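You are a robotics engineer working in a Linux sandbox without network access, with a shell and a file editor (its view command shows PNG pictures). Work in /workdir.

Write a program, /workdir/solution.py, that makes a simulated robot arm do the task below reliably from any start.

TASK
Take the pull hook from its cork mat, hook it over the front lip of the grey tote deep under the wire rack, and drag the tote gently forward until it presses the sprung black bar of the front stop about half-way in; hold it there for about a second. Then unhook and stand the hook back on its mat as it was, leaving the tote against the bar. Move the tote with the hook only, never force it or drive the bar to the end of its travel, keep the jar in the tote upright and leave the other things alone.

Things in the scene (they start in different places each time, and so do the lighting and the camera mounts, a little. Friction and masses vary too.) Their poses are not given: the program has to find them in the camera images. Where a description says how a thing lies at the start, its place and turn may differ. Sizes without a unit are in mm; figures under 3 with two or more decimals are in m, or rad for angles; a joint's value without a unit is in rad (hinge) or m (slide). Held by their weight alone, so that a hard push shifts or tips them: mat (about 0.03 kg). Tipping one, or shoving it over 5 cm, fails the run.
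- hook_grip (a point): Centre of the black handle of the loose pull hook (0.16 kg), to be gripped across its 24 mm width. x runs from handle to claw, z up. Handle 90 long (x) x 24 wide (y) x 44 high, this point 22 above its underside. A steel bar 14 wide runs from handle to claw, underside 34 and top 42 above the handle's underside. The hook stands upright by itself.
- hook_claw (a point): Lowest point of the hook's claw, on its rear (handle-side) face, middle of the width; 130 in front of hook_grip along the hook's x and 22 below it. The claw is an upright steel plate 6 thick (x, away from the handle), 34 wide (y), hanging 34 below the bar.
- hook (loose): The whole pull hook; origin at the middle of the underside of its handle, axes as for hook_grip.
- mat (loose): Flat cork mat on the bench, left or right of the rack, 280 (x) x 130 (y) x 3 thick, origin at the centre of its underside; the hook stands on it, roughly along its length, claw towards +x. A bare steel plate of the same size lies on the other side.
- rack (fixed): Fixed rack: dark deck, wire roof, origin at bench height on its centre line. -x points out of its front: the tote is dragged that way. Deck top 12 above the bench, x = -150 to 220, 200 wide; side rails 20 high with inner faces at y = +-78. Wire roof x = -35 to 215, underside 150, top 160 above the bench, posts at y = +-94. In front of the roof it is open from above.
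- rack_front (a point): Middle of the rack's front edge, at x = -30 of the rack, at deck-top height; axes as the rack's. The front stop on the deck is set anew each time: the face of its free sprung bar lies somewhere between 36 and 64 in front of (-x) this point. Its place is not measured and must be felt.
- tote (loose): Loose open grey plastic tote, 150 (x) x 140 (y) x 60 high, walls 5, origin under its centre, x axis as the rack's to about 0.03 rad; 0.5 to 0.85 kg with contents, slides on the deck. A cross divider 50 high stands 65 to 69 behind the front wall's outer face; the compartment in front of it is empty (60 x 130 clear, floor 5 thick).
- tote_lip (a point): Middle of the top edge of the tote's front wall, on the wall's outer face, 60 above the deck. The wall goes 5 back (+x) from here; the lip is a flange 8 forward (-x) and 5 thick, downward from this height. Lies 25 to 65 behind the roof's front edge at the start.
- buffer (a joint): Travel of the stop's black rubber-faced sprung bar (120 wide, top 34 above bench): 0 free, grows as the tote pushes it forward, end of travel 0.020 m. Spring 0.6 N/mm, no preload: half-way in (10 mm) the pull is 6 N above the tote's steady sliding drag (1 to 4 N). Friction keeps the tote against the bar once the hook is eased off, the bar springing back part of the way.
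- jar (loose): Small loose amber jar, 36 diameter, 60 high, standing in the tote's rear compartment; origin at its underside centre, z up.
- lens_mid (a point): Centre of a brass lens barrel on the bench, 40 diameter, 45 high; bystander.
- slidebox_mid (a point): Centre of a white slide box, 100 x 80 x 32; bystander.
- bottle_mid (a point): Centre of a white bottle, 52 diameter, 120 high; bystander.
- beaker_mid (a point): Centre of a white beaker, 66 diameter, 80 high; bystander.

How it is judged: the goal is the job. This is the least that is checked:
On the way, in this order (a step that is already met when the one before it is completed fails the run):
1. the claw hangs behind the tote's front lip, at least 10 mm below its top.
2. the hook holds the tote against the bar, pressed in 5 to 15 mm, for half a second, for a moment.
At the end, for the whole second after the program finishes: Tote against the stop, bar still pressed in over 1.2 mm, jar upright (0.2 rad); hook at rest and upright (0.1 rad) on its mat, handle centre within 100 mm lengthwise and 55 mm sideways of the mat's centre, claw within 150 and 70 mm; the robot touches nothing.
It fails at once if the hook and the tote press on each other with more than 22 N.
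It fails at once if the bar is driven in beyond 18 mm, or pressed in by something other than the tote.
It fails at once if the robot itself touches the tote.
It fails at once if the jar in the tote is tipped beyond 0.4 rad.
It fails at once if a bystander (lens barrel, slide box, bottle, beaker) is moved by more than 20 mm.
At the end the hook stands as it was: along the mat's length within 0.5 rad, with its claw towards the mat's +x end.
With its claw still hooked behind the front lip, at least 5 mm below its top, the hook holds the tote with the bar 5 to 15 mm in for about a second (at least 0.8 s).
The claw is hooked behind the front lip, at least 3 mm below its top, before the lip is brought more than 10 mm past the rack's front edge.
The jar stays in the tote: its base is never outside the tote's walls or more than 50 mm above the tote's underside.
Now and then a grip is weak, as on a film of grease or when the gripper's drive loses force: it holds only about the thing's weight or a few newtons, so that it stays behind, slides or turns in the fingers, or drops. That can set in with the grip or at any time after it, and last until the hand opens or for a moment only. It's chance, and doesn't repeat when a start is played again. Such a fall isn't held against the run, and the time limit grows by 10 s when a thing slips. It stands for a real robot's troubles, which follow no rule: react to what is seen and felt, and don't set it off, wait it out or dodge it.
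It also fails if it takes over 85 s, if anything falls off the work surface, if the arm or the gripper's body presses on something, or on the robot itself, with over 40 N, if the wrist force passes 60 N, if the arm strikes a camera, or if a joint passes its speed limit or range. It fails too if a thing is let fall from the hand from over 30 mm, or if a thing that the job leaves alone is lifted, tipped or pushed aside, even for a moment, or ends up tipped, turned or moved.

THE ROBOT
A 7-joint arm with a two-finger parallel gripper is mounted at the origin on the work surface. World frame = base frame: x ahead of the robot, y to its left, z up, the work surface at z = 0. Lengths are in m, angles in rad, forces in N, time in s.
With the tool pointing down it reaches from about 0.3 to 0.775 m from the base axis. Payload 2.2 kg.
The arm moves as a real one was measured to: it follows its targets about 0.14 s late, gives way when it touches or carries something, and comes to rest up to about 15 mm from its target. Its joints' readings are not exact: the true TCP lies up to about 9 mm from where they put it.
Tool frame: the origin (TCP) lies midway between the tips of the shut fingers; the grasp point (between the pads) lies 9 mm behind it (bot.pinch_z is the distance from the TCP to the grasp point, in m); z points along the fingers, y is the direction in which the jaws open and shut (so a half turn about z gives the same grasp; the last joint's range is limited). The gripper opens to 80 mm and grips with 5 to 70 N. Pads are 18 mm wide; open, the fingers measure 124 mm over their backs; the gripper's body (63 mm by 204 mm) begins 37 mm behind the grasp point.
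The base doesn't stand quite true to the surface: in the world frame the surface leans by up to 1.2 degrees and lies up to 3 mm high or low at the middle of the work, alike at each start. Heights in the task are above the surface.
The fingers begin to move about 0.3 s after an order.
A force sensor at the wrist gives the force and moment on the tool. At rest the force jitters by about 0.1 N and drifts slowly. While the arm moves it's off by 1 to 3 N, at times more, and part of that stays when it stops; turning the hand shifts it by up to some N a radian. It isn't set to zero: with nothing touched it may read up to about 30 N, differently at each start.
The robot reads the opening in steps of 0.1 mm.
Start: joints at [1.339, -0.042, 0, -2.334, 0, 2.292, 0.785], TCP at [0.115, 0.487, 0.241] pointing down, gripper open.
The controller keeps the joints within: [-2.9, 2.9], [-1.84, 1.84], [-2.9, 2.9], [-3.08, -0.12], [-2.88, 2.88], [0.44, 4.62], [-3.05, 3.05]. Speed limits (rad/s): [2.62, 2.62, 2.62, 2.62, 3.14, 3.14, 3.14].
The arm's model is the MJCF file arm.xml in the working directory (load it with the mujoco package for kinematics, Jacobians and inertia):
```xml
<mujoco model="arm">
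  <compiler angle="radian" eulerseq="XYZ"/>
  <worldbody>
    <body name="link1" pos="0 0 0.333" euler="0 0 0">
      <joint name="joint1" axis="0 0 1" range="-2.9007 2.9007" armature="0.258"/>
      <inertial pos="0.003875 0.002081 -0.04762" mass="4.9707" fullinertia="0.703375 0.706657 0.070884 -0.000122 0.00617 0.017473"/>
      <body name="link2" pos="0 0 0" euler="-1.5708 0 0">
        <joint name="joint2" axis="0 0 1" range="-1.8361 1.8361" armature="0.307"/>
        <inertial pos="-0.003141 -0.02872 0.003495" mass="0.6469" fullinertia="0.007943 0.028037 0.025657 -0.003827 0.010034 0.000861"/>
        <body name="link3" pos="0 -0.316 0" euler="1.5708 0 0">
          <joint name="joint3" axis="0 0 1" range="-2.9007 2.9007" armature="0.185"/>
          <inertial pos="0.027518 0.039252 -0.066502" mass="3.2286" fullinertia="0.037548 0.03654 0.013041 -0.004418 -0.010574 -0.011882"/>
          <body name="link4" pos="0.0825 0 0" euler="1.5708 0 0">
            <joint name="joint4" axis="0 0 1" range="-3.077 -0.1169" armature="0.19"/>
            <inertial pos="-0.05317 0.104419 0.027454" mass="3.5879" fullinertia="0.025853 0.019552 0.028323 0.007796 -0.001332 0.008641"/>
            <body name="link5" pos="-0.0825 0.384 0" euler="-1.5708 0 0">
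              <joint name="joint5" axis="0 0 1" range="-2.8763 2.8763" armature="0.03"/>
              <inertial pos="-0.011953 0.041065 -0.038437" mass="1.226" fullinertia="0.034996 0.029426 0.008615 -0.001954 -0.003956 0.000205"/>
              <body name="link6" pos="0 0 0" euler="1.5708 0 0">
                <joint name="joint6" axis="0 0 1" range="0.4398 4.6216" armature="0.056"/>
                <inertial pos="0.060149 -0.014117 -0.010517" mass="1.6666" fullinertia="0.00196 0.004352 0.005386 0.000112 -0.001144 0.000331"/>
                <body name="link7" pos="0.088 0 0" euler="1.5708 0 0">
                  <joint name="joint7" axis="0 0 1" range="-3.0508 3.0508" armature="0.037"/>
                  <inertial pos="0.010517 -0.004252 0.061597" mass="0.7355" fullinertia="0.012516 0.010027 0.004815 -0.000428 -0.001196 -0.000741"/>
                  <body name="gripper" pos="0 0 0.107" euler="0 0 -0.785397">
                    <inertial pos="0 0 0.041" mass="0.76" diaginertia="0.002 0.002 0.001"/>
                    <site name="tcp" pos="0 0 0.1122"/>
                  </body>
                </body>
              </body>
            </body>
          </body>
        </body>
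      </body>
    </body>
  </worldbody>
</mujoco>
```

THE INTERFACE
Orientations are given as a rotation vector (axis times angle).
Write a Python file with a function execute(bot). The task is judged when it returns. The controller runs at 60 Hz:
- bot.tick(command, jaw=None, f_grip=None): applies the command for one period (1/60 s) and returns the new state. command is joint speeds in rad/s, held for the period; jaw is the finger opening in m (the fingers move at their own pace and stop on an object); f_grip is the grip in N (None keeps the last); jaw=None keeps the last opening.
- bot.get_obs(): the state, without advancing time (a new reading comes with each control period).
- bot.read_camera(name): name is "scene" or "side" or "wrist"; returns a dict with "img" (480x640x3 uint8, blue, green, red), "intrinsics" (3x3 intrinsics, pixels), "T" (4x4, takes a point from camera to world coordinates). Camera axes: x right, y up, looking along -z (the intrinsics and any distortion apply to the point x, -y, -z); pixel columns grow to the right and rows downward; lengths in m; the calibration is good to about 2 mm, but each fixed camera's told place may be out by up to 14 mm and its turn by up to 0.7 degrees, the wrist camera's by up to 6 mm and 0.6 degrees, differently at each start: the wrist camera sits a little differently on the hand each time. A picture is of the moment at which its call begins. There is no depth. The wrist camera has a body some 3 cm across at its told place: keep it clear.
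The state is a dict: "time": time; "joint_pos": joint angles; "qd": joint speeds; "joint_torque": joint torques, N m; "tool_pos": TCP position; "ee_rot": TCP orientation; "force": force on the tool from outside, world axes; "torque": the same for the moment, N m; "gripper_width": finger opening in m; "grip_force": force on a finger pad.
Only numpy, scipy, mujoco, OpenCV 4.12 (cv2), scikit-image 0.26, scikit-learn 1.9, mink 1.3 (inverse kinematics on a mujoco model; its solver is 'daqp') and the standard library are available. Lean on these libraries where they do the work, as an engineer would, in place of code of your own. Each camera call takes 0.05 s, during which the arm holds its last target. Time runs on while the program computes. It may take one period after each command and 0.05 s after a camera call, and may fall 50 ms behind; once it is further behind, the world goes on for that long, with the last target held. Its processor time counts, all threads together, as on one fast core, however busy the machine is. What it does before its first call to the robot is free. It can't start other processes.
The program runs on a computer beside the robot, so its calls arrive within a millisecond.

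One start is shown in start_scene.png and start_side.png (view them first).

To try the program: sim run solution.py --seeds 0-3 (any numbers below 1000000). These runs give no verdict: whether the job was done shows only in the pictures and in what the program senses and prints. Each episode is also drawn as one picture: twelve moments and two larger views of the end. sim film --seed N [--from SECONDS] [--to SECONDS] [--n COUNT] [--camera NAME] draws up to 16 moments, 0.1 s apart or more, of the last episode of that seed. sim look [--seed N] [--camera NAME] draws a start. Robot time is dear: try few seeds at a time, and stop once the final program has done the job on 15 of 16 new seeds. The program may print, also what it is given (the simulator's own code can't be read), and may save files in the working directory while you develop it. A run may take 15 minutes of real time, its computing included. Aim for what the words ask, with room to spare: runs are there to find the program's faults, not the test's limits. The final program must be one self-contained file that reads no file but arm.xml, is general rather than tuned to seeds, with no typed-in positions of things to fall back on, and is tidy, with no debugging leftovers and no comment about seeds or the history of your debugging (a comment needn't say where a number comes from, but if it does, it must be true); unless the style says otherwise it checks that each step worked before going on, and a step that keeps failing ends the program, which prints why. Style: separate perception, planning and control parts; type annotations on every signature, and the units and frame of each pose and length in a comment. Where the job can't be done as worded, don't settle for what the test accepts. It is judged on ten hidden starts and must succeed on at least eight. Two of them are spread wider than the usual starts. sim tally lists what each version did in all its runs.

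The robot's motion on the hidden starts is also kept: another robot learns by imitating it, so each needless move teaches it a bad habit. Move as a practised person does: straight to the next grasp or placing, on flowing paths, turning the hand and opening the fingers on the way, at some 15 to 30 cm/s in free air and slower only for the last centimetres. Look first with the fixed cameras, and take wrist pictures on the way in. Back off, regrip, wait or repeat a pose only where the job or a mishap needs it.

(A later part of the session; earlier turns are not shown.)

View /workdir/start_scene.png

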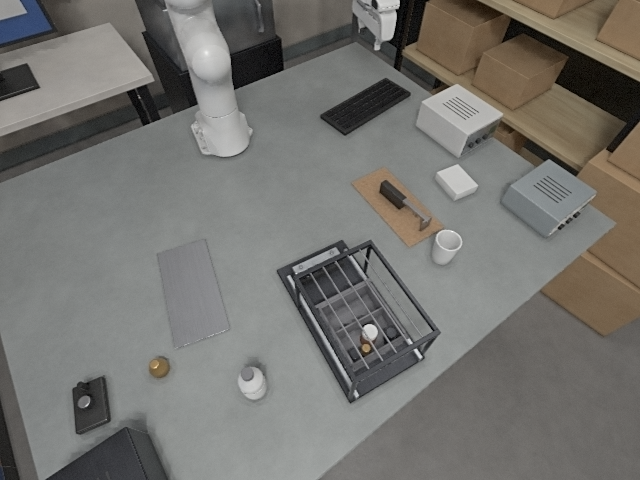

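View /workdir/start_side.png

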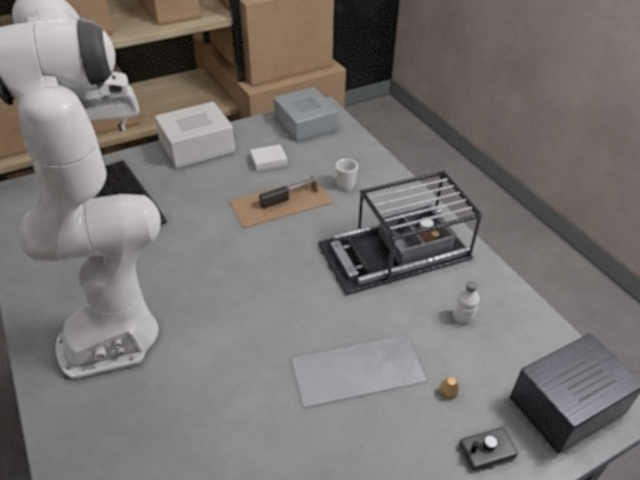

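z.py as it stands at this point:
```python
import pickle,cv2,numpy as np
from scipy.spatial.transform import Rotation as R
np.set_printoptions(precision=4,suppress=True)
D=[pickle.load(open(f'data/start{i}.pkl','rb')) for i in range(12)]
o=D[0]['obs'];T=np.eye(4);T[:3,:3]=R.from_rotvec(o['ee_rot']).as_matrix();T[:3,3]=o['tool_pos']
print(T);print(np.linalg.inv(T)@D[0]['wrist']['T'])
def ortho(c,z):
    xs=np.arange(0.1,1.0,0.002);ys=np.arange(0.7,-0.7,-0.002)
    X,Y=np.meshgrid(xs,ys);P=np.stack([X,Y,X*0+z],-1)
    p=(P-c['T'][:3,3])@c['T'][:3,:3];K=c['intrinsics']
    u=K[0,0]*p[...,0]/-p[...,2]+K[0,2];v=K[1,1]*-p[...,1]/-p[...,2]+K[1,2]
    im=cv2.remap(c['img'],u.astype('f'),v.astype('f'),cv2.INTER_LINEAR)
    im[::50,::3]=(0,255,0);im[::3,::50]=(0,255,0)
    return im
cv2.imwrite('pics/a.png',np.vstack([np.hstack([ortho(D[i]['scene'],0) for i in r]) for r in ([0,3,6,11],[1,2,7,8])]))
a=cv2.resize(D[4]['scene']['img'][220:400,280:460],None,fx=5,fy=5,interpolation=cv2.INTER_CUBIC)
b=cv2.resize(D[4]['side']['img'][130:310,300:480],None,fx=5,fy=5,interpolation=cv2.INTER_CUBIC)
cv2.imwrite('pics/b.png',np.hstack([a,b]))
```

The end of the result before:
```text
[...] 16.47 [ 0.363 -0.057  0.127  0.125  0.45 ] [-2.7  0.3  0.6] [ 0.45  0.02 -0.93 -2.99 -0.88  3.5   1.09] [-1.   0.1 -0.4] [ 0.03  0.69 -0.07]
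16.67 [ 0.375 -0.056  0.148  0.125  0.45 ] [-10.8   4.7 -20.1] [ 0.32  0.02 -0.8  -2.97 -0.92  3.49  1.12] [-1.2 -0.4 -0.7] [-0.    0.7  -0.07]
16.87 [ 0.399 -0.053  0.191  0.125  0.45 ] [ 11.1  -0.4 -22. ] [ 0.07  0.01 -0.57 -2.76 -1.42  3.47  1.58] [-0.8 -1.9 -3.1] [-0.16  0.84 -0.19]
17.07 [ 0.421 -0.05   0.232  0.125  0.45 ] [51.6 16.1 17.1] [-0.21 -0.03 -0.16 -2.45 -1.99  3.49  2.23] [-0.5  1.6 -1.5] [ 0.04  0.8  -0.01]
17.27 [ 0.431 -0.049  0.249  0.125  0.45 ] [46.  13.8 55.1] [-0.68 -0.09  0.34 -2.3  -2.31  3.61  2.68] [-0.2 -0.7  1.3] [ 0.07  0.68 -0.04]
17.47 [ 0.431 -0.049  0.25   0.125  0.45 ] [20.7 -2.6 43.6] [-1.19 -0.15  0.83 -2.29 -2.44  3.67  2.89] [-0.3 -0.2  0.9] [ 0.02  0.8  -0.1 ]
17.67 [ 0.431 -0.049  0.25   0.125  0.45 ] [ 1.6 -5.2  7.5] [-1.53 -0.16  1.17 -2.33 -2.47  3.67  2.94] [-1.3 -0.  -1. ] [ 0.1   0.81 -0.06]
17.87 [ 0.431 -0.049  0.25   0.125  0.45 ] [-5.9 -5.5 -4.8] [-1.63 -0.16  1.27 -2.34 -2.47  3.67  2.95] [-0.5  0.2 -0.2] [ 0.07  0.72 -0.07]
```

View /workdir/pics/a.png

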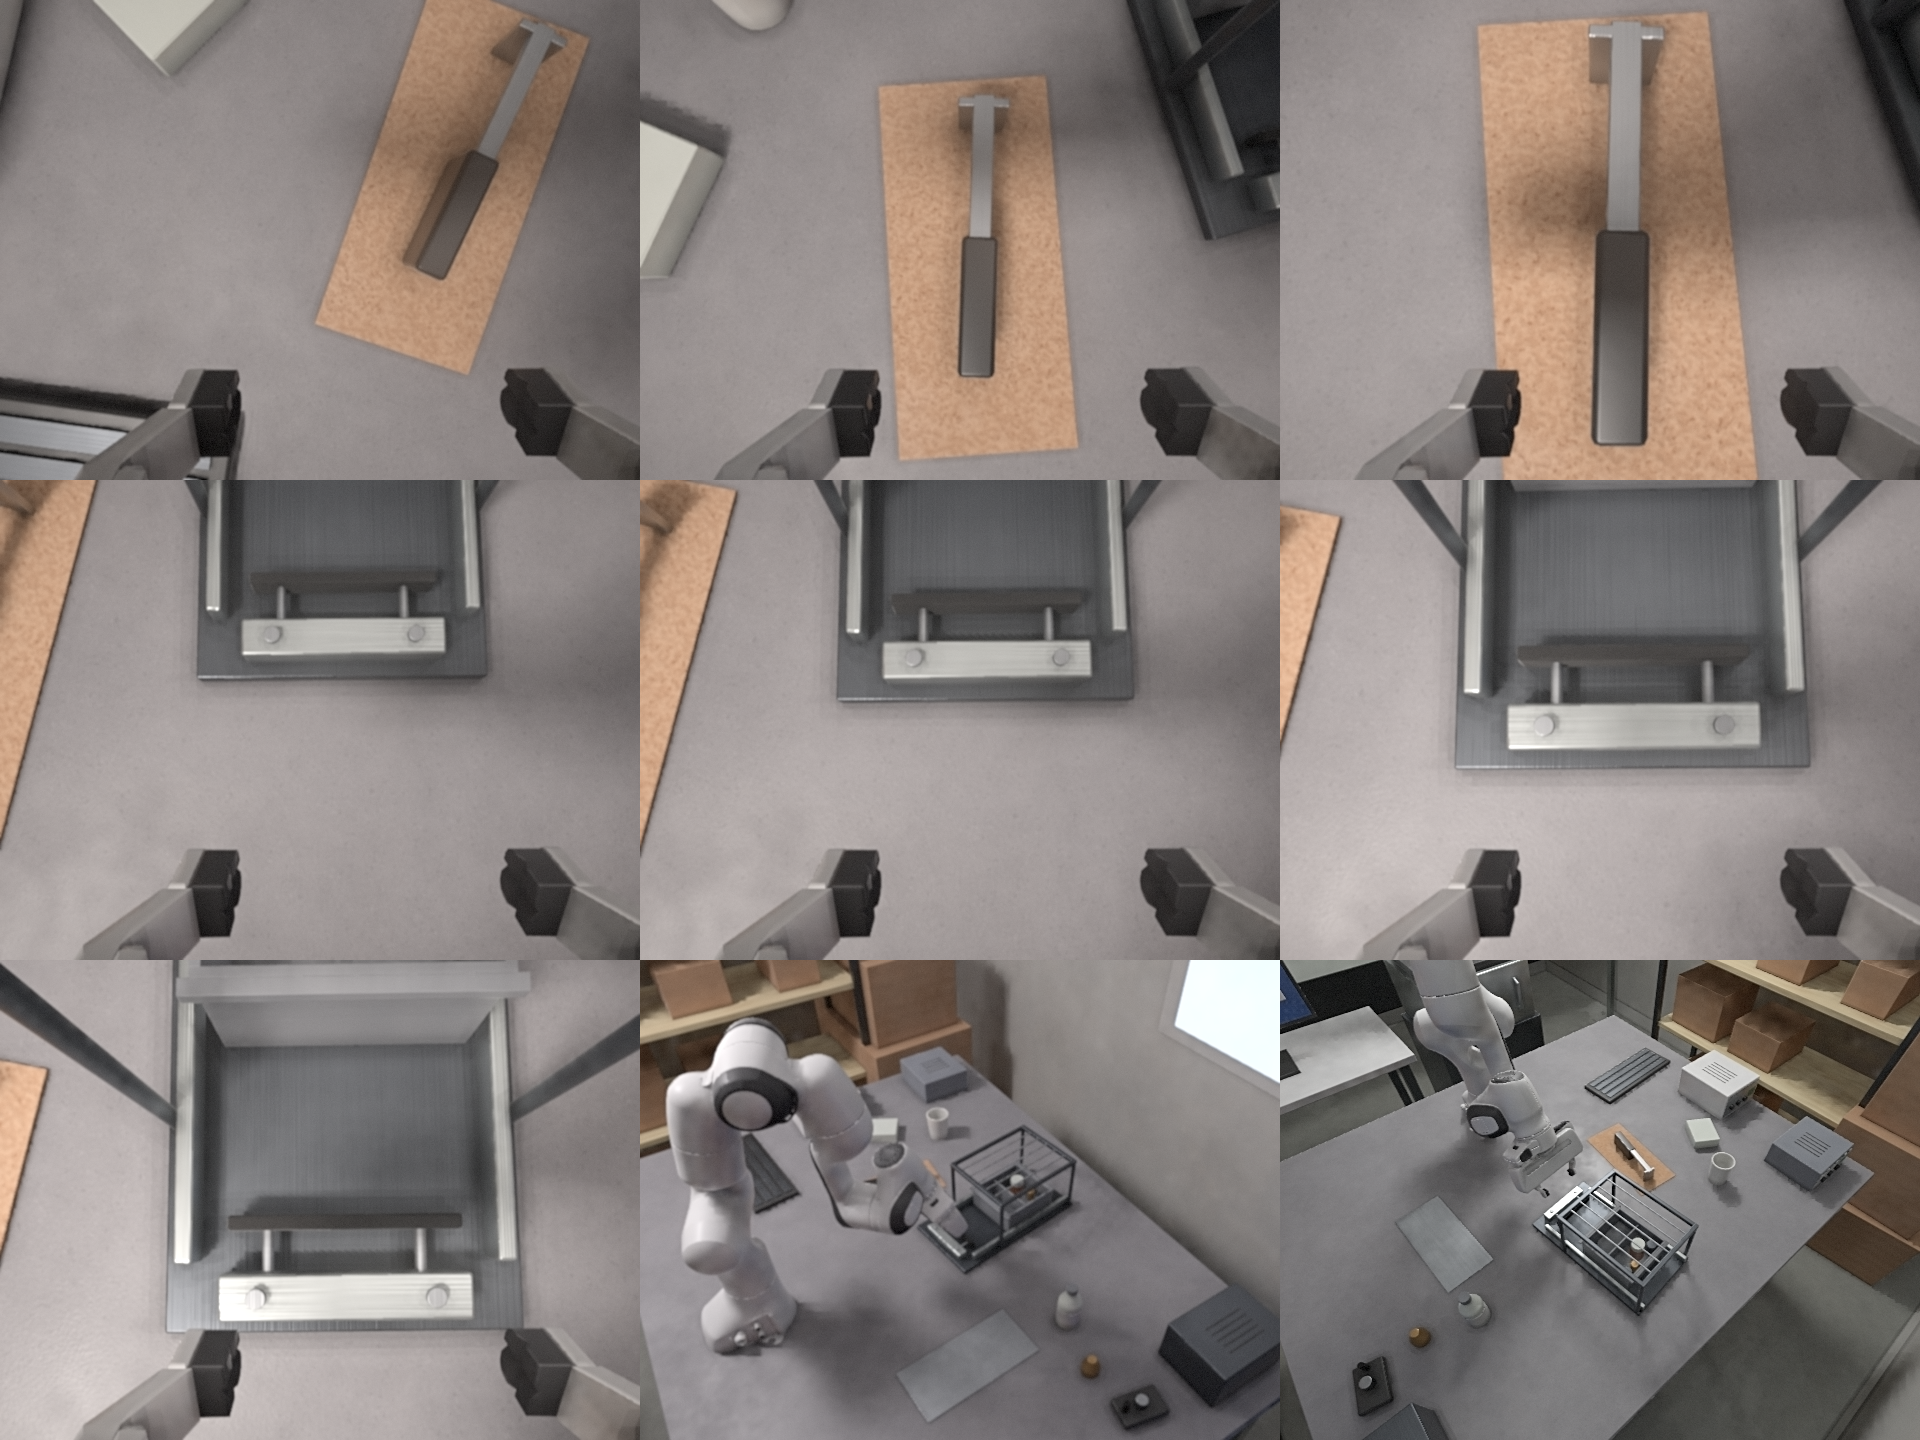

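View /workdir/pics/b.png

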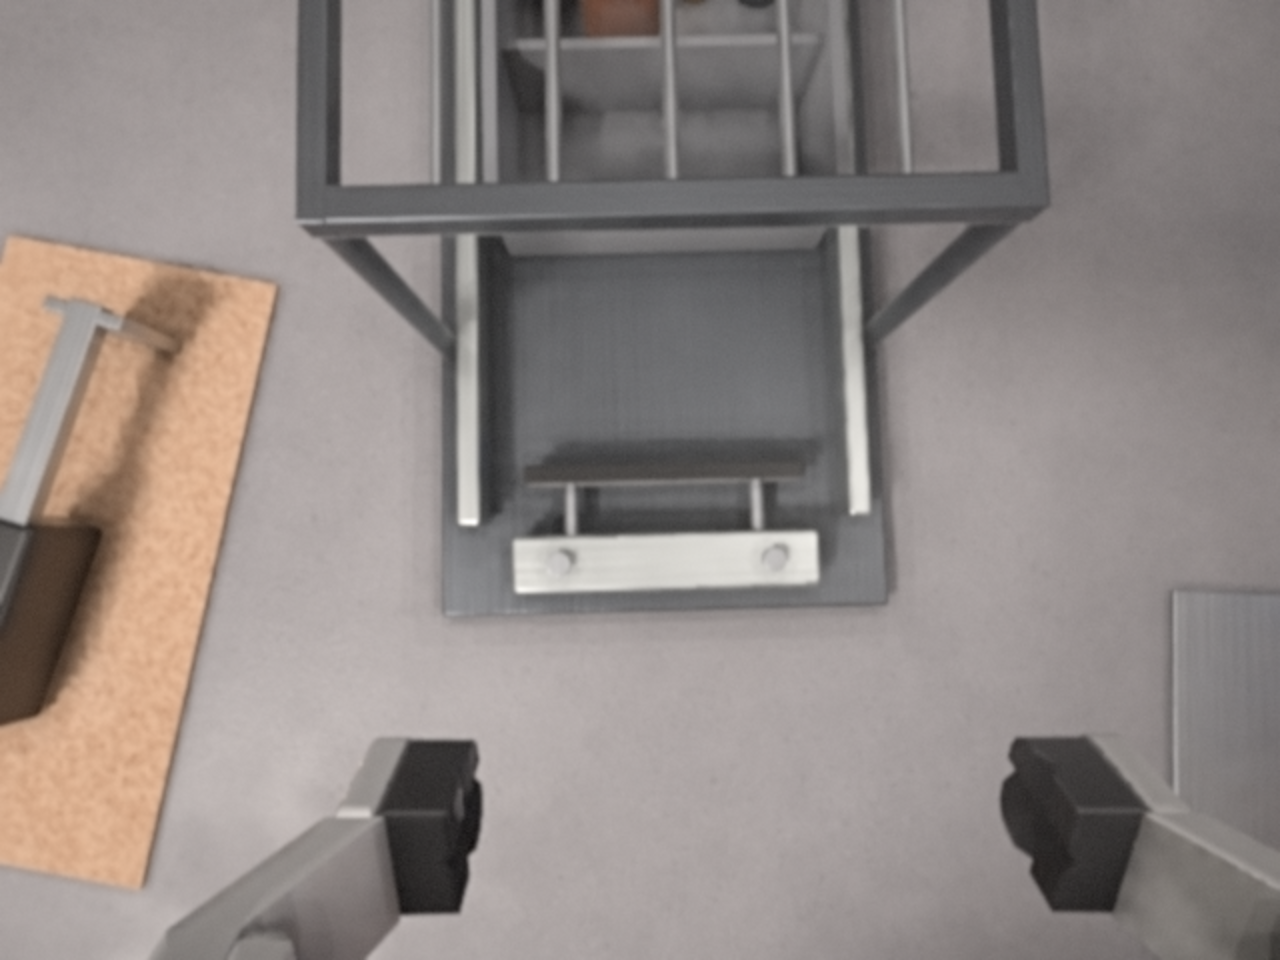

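```bash
cd /workdir; cat > a2.py <<'E'
import pickle,numpy as np,sys
from scipy.signal import savgol_filter as sg
np.set_printoptions(precision=4,suppress=True,linewidth=200)
log,pics=pickle.load(open('data/p1.pkl','rb'))
t=np.array([l['time'] for l in log]);k=np.round(t*60).astype(int);K=np.arange(k[0],k[-1]+1)
q=np.array([l['joint_pos'] for l in log]);qc=np.array([l['qc'] for l in log])
idx=np.searchsorted(k,K,'right')-1
qc=qc[idx];q=np.stack([np.interp(K,k,q[:,j]) for j in range(7)],1)
v=sg(q,9,3,1,1/60,axis=0);a=sg(q,11,3,2,1/60,axis=0)
for j in range(7):
  for d in (0,2,4):
    m=np.abs(v[:,j])>0.02; m[:6]=False
    A=np.c_[v[:,j],a[:,j],np.sign(v[:,j]),np.ones(len(v))][m];y=(np.roll(qc[:,j],d)-q[:,j])[m]
    c=np.linalg.lstsq(A,y,rcond=None)[0];print(j,d,c,np.std(A@c-y).round(4))
print(np.unique(np.diff(k),return_counts=True))
for p in pics:
    if p['name']=='wrist':
        from scipy.spatial.transform import Rotation as R
        o=p['obs'];T=np.eye(4);T[:3,:3]=R.from_rotvec(o['ee_rot']).as_matrix();T[:3,3]=o['tool_pos'];print((np.linalg.inv(T)@p['T'])[:3,3])
E
python a2.py
```

```text
0 0 [ 0.3909 -0.0081 -0.0488 -0.0214] 0.2022
0 2 [ 0.3528 -0.015  -0.0471 -0.0191] 0.1975
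0 4 [ 0.3113 -0.0216 -0.0447 -0.0173] 0.1935
1 0 [ 0.1647  0.0215  0.0283 -0.0105] 0.0111
1 2 [ 0.1441  0.016   0.0269 -0.0107] 0.0109
1 4 [ 0.1203  0.0109  0.0258 -0.0109] 0.011
2 0 [ 0.3364 -0.0223 -0.0038 -0.0231] 0.232
2 2 [ 0.2943 -0.029  -0.0025 -0.0248] 0.2291
2 4 [ 0.2491 -0.0347  0.0002 -0.0262] 0.2267
3 0 [ 0.1434  0.0122  0.0208 -0.0056] 0.0156
3 2 [ 0.1182  0.0071  0.0196 -0.0059] 0.0156
3 4 [ 0.0889  0.0027  0.019  -0.0061] 0.0158
4 0 [ 0.2404 -0.0089  0.0107 -0.0258] 0.1604
4 2 [ 0.2009 -0.0147  0.0123 -0.0246] 0.1572
4 4 [ 0.1577 -0.019   0.0157 -0.0237] 0.1547
5 0 [ 0.1256  0.0083  0.0173 -0.0048] 0.0097
5 2 [ 0.0966  0.0043  0.0169 -0.0051] 0.0098
5 4 [ 0.0656  0.0011  0.0161 -0.0046] 0.0098
6 0 [ 0.2806 -0.0123  0.0271  0.068 ] 0.2352
6 2 [ 0.2405 -0.0187  0.0285  0.0664] 0.2323
6 4 [ 0.1971 -0.0235  0.0313  0.0649] 0.23
(array([ 1,  4, 10]), array([1048,    6,    1]))
[ 0.0794 -0.0184 -0.0919]
[ 0.0794 -0.0184 -0.0919]
[ 0.0794 -0.0184 -0.0919]
[ 0.0794 -0.0184 -0.0919]
[ 0.0794 -0.0184 -0.0919]
[ 0.0794 -0.0184 -0.0919]
[ 0.0794 -0.0184 -0.0919]
[ 0.0794 -0.0184 -0.0919]
```

```bash
cd /workdir; sed -i 's/m\[:6\]=False/m[:6]=False; m[int(6.8*60):]=False/' a2.py; cat >> a2.py <<'E'
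for i in list(range(0,420,10)): print(i,(qc[i]-q[i])*1e3,v[i].round(2))
E
python a2.py
```

```text
0 0 [ 0.1359  0.0074  0.0052 -0.0052] 0.0061
0 2 [ 0.1041  0.0032  0.0051 -0.0051] 0.0059
0 4 [ 0.071  -0.0001  0.0052 -0.0052] 0.0059
1 0 [ 0.175   0.0222  0.0315 -0.0142] 0.0033
1 2 [ 0.1607  0.016   0.0282 -0.0143] 0.0031
1 4 [ 0.1422  0.0103  0.0253 -0.0143] 0.0039
2 0 [0.1326 0.0134 0.0097 0.0128] 0.0043
2 2 [0.1069 0.0091 0.0098 0.0129] 0.0043
2 4 [0.0797 0.0054 0.0097 0.013 ] 0.0044
3 0 [ 0.1897  0.0214  0.0188 -0.0004] 0.0078
3 2 [0.1688 0.015  0.0168 0.001 ] 0.008
3 4 [0.1444 0.0093 0.0152 0.0021] 0.0081
4 0 [ 0.1056  0.0041  0.0169 -0.0169] 0.0041
4 2 [ 0.0742  0.0008  0.0165 -0.0165] 0.0036
4 4 [ 0.0411 -0.0015  0.0164 -0.0164] 0.0034
5 0 [0.1221 0.0061 0.0088 0.0088] 0.005
5 2 [0.0902 0.0024 0.0088 0.0088] 0.0047
5 4 [ 0.0577 -0.0003  0.0088  0.0088] 0.0045
6 0 [0.1353 0.0047 0.0143 0.0143] 0.0094
6 2 [0.1035 0.0009 0.0139 0.0139] 0.0083
6 4 [ 0.07   -0.0019  0.0139  0.0139] 0.0082
(array([ 1,  4, 10]), array([1048,    6,    1]))
[ 0.0794 -0.0184 -0.0919]
[ 0.0794 -0.0184 -0.0919]
[ 0.0794 -0.0184 -0.0919]
[ 0.0794 -0.0184 -0.0919]
[ 0.0794 -0.0184 -0.0919]
[ 0.0794 -0.0184 -0.0919]
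[ 0.0794 -0.0184 -0.0919]
[ 0.0794 -0.0184 -0.0919]
0 [ 0.0024 -0.4132 -0.0063 -0.7306 -0.0053  1.189  -0.0028] [ 0.  0. -0. -0.  0.  0. -0.]
10 [-2.5269 -4.494  -1.8466 -7.7043 -0.142   7.1381  5.67  ] [ 0.  0. -0. -0. -0. -0. -0.]
20 [-14.8744 -24.5617  -6.8011 -38.661   -1.7556  35.3972  32.3397] [-0.04 -0.   -0.04 -0.06  0.    0.07  0.08]
30 [-33.4935 -62.3856 -10.3969 -85.2997 -10.5445  65.2264  66.0697] [-0.16 -0.04 -0.08 -0.24  0.    0.32  0.29]
40 [ -56.9272  -93.7053   -9.2938 -121.8338  -38.2356   88.4188  109.1225] [-0.32 -0.19 -0.11 -0.46 -0.04  0.5   0.49]
50 [ -86.0164  -97.2569   -0.1861 -131.6216  -71.0552  103.0767  154.0184] [-0.53 -0.28 -0.09 -0.59 -0.33  0.63  0.81]
60 [-119.2773  -72.6659   17.1355 -110.9766 -108.2335  103.3828  196.3736] [-0.76 -0.23 -0.   -0.57 -0.64  0.68  1.13]
70 [-152.3591  -33.8899   46.1015  -67.8634 -149.6691   84.8458  237.0228] [-0.93 -0.07  0.03 -0.39 -1.03  0.6   1.44]
80 [-149.654     5.1317   56.3733  -17.0725 -176.838    51.2791  259.0121] [-1.03 -0.    0.19 -0.17 -1.35  0.34  1.7 ]
90 [ -80.8756   30.8773   33.6677   15.4611 -129.1853   22.1511  195.8119] [-0.62  0.06  0.12 -0.   -0.81  0.11  1.05]
100 [ -55.7891   51.8979   16.3343   42.8934 -115.8371    4.1484  173.2794] [-0.37  0.12  0.    0.07 -0.87 -0.    1.17]
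110 [-24.3334  44.9145   6.7866  42.8391 -68.8208  -7.5303 106.1261] [-0.21  0.17 -0.    0.13 -0.43 -0.    0.63]
120 [ -4.3182  24.8918   2.1875  27.9832 -39.8796 -10.7731  57.6028] [-0.05  0.11 -0.    0.09 -0.11 -0.    0.21]
130 [  0.1505  13.5575  -0.1136  19.033  -33.2418 -10.9323  40.4062] [-0.    0.03  0.    0.02 -0.01  0.    0.04]
140 [  1.688   12.4625  -1.6607  17.7511 -32.9544 -11.0391  37.7799] [-0.   -0.    0.    0.   -0.    0.    0.01]
150 [  2.7223  12.4645  -2.6998  17.7607 -32.9437 -11.1035  37.3063] [-0. -0. -0. -0. -0. -0.  0.]
160 [  3.4184  12.4647  -3.4054  17.7731 -32.9377 -11.1455  37.194 ] [-0. -0. -0.  0. -0.  0.  0.]
170 [  3.6027  13.0224  -3.7308  17.9238 -33.9389 -10.883   38.1015] [-0. -0.  0. -0. -0. -0.  0.]
180 [ -4.3245  43.1158  -3.4147  26.7175 -78.8904   4.0393  81.0324] [ 0.    0.03 -0.    0.   -0.27  0.    0.24]
190 [ -13.6266  107.2375   -7.8771   53.8816 -148.9654   34.2817  149.4854] [-0.03  0.26 -0.02  0.07 -0.91  0.02  0.85]
200 [  -8.2982  132.7672  -11.9161   76.0353 -151.4471   37.8699  155.816 ] [-0.03  0.54 -0.06  0.21 -1.11  0.13  1.09]
210 [ -7.7558  82.8346  -3.5391  58.4343 -84.8789  25.6409  88.4077] [-0.01  0.53 -0.03  0.26 -0.61  0.07  0.64]
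220 [-10.6211  19.205    2.3188  23.9312 -39.2     18.3301  37.4472] [-0.01  0.24  0.    0.15 -0.09  0.02  0.1 ]
230 [-13.1356   2.3763   5.9584  10.3704 -34.6489  15.9342  33.2516] [-0.01  0.   -0.    0.02 -0.01  0.   -0.  ]
240 [-14.6179   2.3814   8.4204   8.5915 -33.8894  14.6541  33.3328] [-0.01 -0.   -0.    0.   -0.    0.    0.  ]
250 [-15.4794   2.3798  10.0944   8.5963 -33.5056  14.0391  33.378 ] [-0. -0. -0. -0. -0.  0. -0.]
260 [-15.7446   2.3834  10.9319   8.6021 -33.287   13.713   33.4024] [-0. -0. -0. -0. -0.  0. -0.]
270 [-22.8822   3.5756  17.1042  12.1741 -43.1218  17.3421  44.5955] [-0.02  0.    0.    0.01 -0.08  0.04  0.07]
280 [-24.7973   4.7703  21.2313  13.0183 -40.1339  15.2821  43.1081] [-0.04  0.    0.03  0.02 -0.07  0.03  0.07]
290 [-21.9471   5.9612  20.2169  12.603  -36.4504  13.3514  40.0673] [-0.03 -0.    0.03  0.01 -0.03  0.01  0.04]
300 [-19.4873   7.165   17.962   12.4196 -34.5745  12.7549  37.8426] [-0.01 -0.    0.02  0.   -0.01  0.    0.02]
310 [-18.7854   8.3522  16.6171  12.7814 -33.9135  12.8569  36.4982] [-0.   -0.    0.01  0.   -0.    0.    0.01]
320 [-18.8086   9.5457  16.2528  13.3941 -33.6997  12.977   35.9979] [-0. -0. -0.  0. -0. -0.  0.]
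330 [-18.743   10.7403  16.183   14.0193 -33.5965  13.0932  35.9248] [-0. -0. -0. -0. -0. -0. -0.]
340 [-18.6015  11.9369  16.1402  14.6502 -33.501   13.2018  35.8601] [-0. -0.  0.  0. -0.  0. -0.]
350 [-18.5419  13.1282  16.1077  15.2679 -33.4555  13.319   35.7873] [-0.  0. -0.  0. -0. -0. -0.]
360 [-21.0489  10.8597  13.7827  12.1705 -38.7956  16.4463  35.7989] [-0.01  0.    0.    0.   -0.02  0.    0.  ]
370 [-32.8709  -9.0268   0.9015  -9.4096 -59.8045  30.4427  32.3899] [-0.08 -0.    0.    0.   -0.19  0.06  0.04]
380 [-51.3628 -58.3922 -23.9099 -55.6414 -90.6535  50.5044  21.5077] [-0.22 -0.01 -0.09 -0.07 -0.46  0.2   0.05]
390 [ -80.0694 -124.3573  -34.955   -99.7755 -123.5791   62.8328   10.3116] [-0.41 -0.22 -0.25 -0.26 -0.78  0.37  0.01]
400 [-105.9797 -157.3579  -31.0938 -109.1837 -156.0568   67.6975   14.3909] [-0.65 -0.48 -0.28 -0.36 -1.1   0.48  0.01]
410 [ -85.1095 -134.5783  -42.0711  -69.2118 -205.0212   69.2057   70.8885] [-0.77 -0.55 -0.24 -0.26 -1.54  0.54  0.35]
```

```bash
cd /workdir; cat > vis.py <<'E'
from __future__ import annotations
import itertools
from dataclasses import dataclass
from typing import Any, Sequence
import cv2, numpy as np
from scipy.spatial.transform import Rotation
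Array = np.ndarray

def transform(position, yaw=0.0, pitch=0.0, roll=0.0):
    pose = np.eye(4)
    pose[:3, :3] = Rotation.from_euler("ZYX", [yaw, pitch, roll]).as_matrix()
    pose[:3, 3] = position
    return pose
def apply(pose, points):
    return np.asarray(points) @ pose[:3, :3].T + pose[:3, 3]
E
cat > z.py <<'E'
import pickle,cv2,numpy as np
from scipy.spatial.transform import Rotation as R
D=[pickle.load(open(f'data/start{i}.pkl','rb')) for i in range(12)]
o=D[0]['obs'];T=np.eye(4);T[:3,:3]=R.from_rotvec(o['ee_rot']).as_matrix();T[:3,3]=o['tool_pos']
C=np.linalg.inv(T)@D[0]['wrist']['T'];K=D[0]['wrist']['intrinsics']
def pr(P):
    p=(np.array(P)-C[:3,3])@C[:3,:3];return np.array([K[0,0]*p[0]/-p[2]+K[0,2],K[1,1]*p[1]/p[2]+K[1,2]])
import itertools
out=[]
for d in D:
    im=cv2.resize(d['wrist']['img'][340:,150:],None,fx=2,fy=2,interpolation=cv2.INTER_CUBIC)
    for s in (1,-1):
        c=list(itertools.product((-.009,.009),(s*.04,s*.055),(-.018,0)))
        for a,b in itertools.combinations(c,2):
            if sum(x!=y for x,y in zip(a,b))==1: cv2.line(im,tuple(((pr(a)-[150,340])*2).astype(int)),tuple(((pr(b)-[150,340])*2).astype(int)),(0,255,0),1)
    out.append(im)
cv2.imwrite('pics/a.png',np.vstack([np.hstack(out[i:i+2]) for i in range(0,12,2)]))
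E
python z.py
```

View /workdir/pics/a.png

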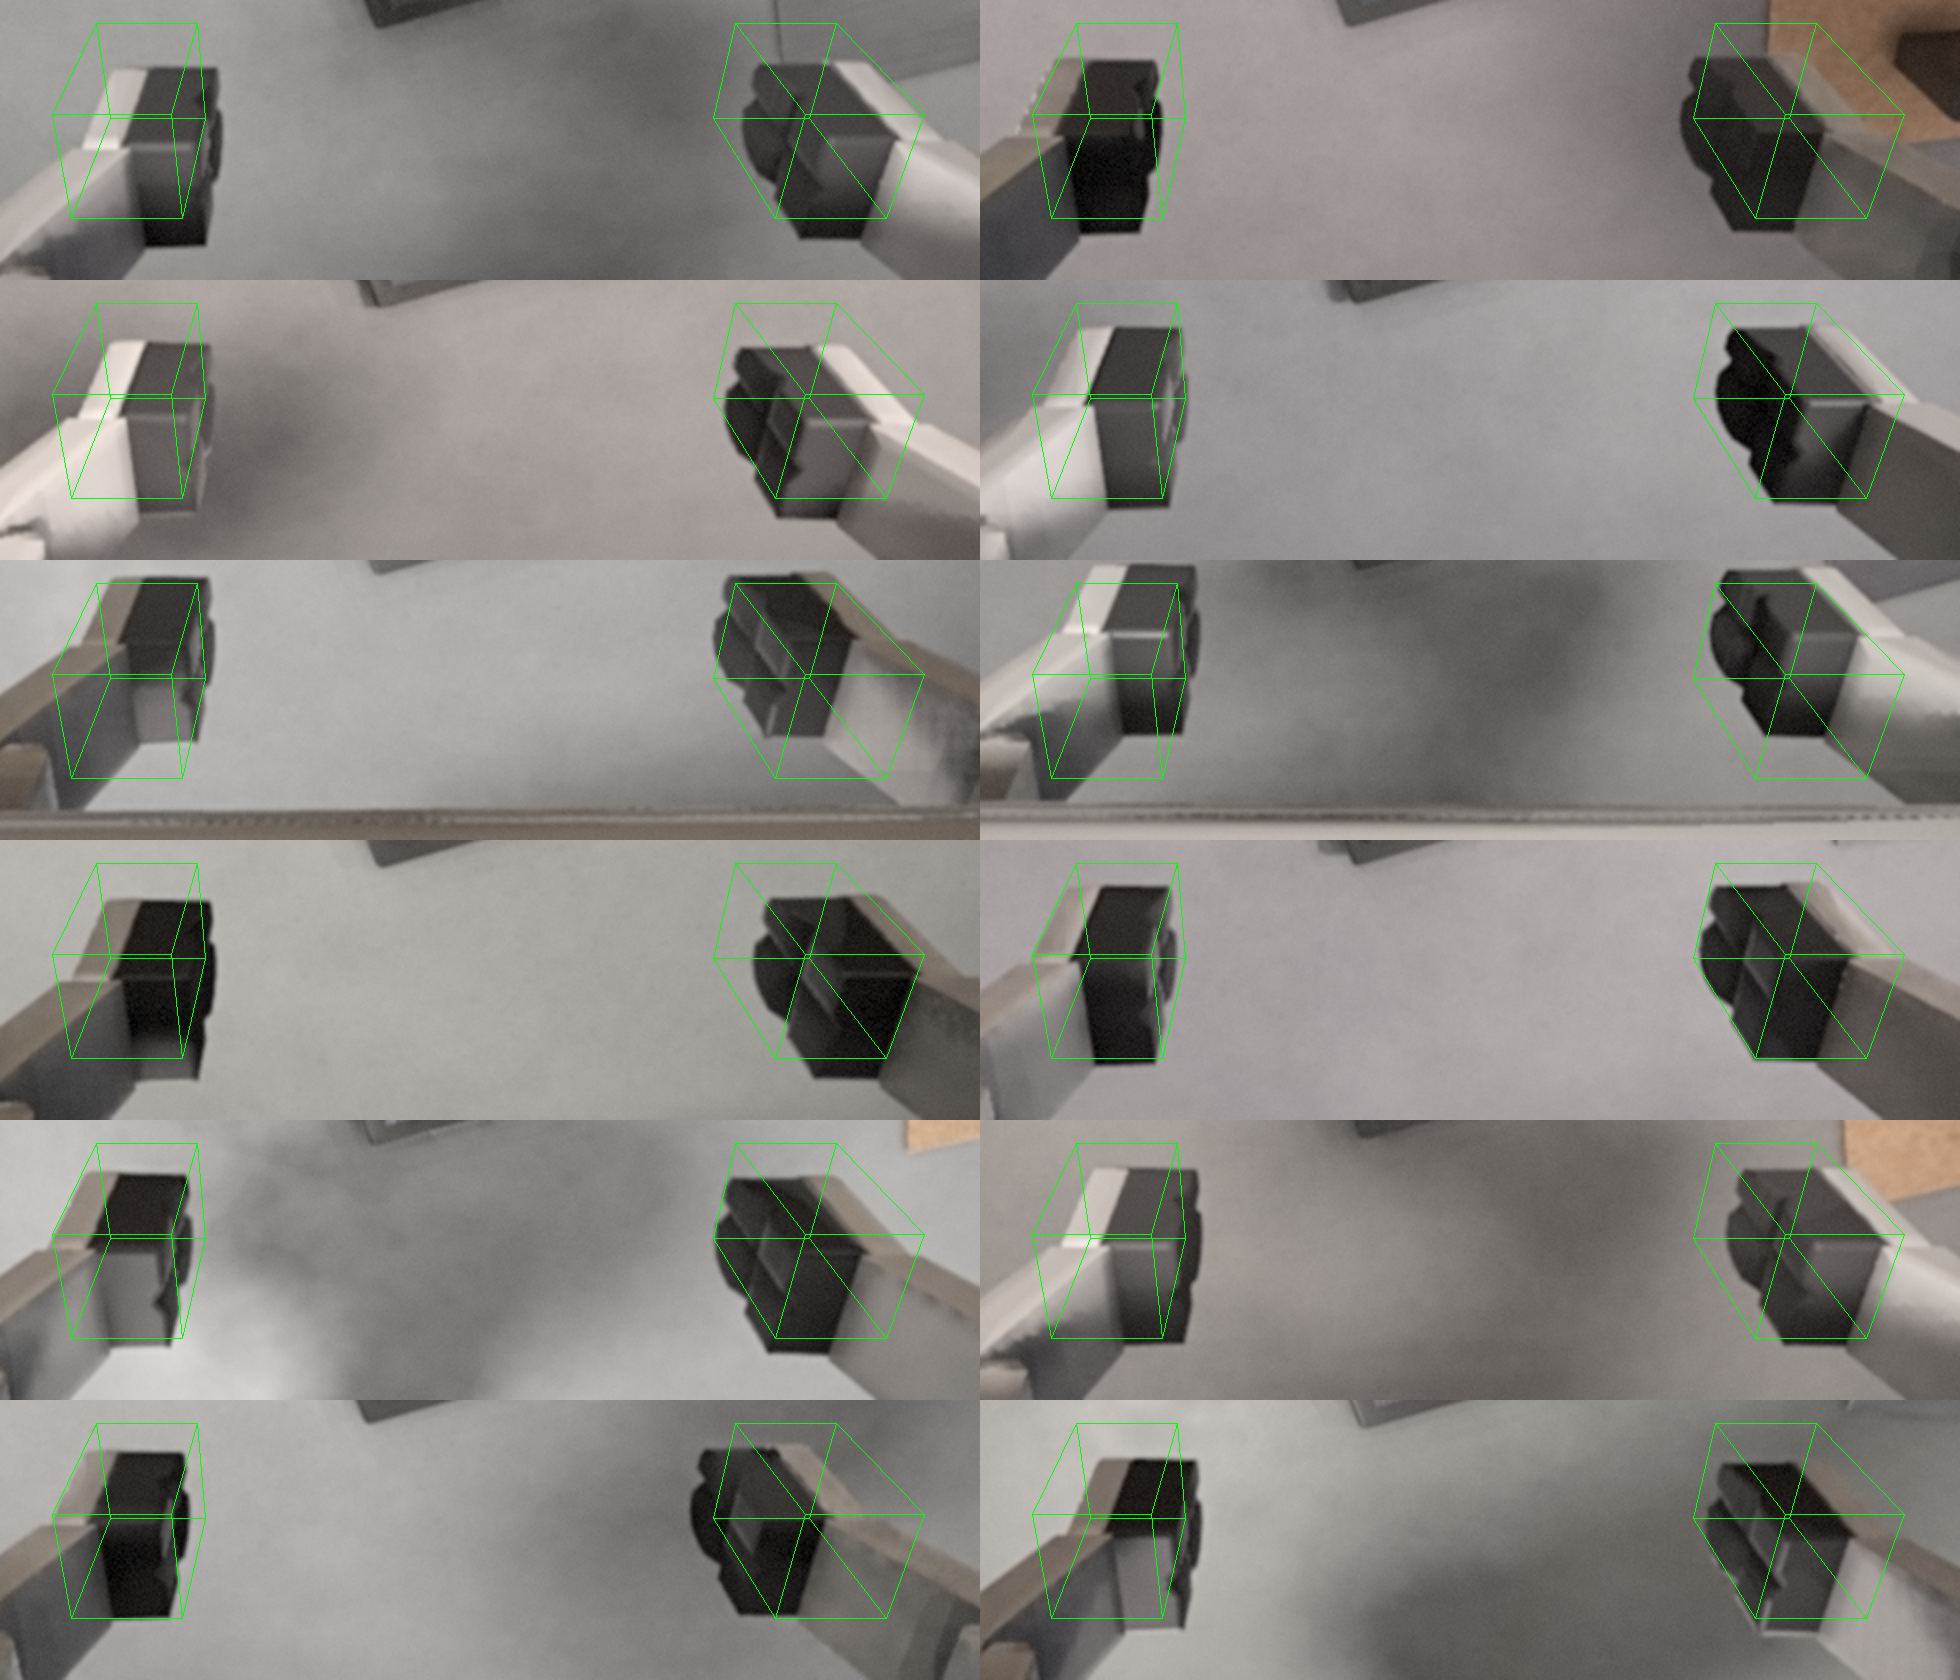

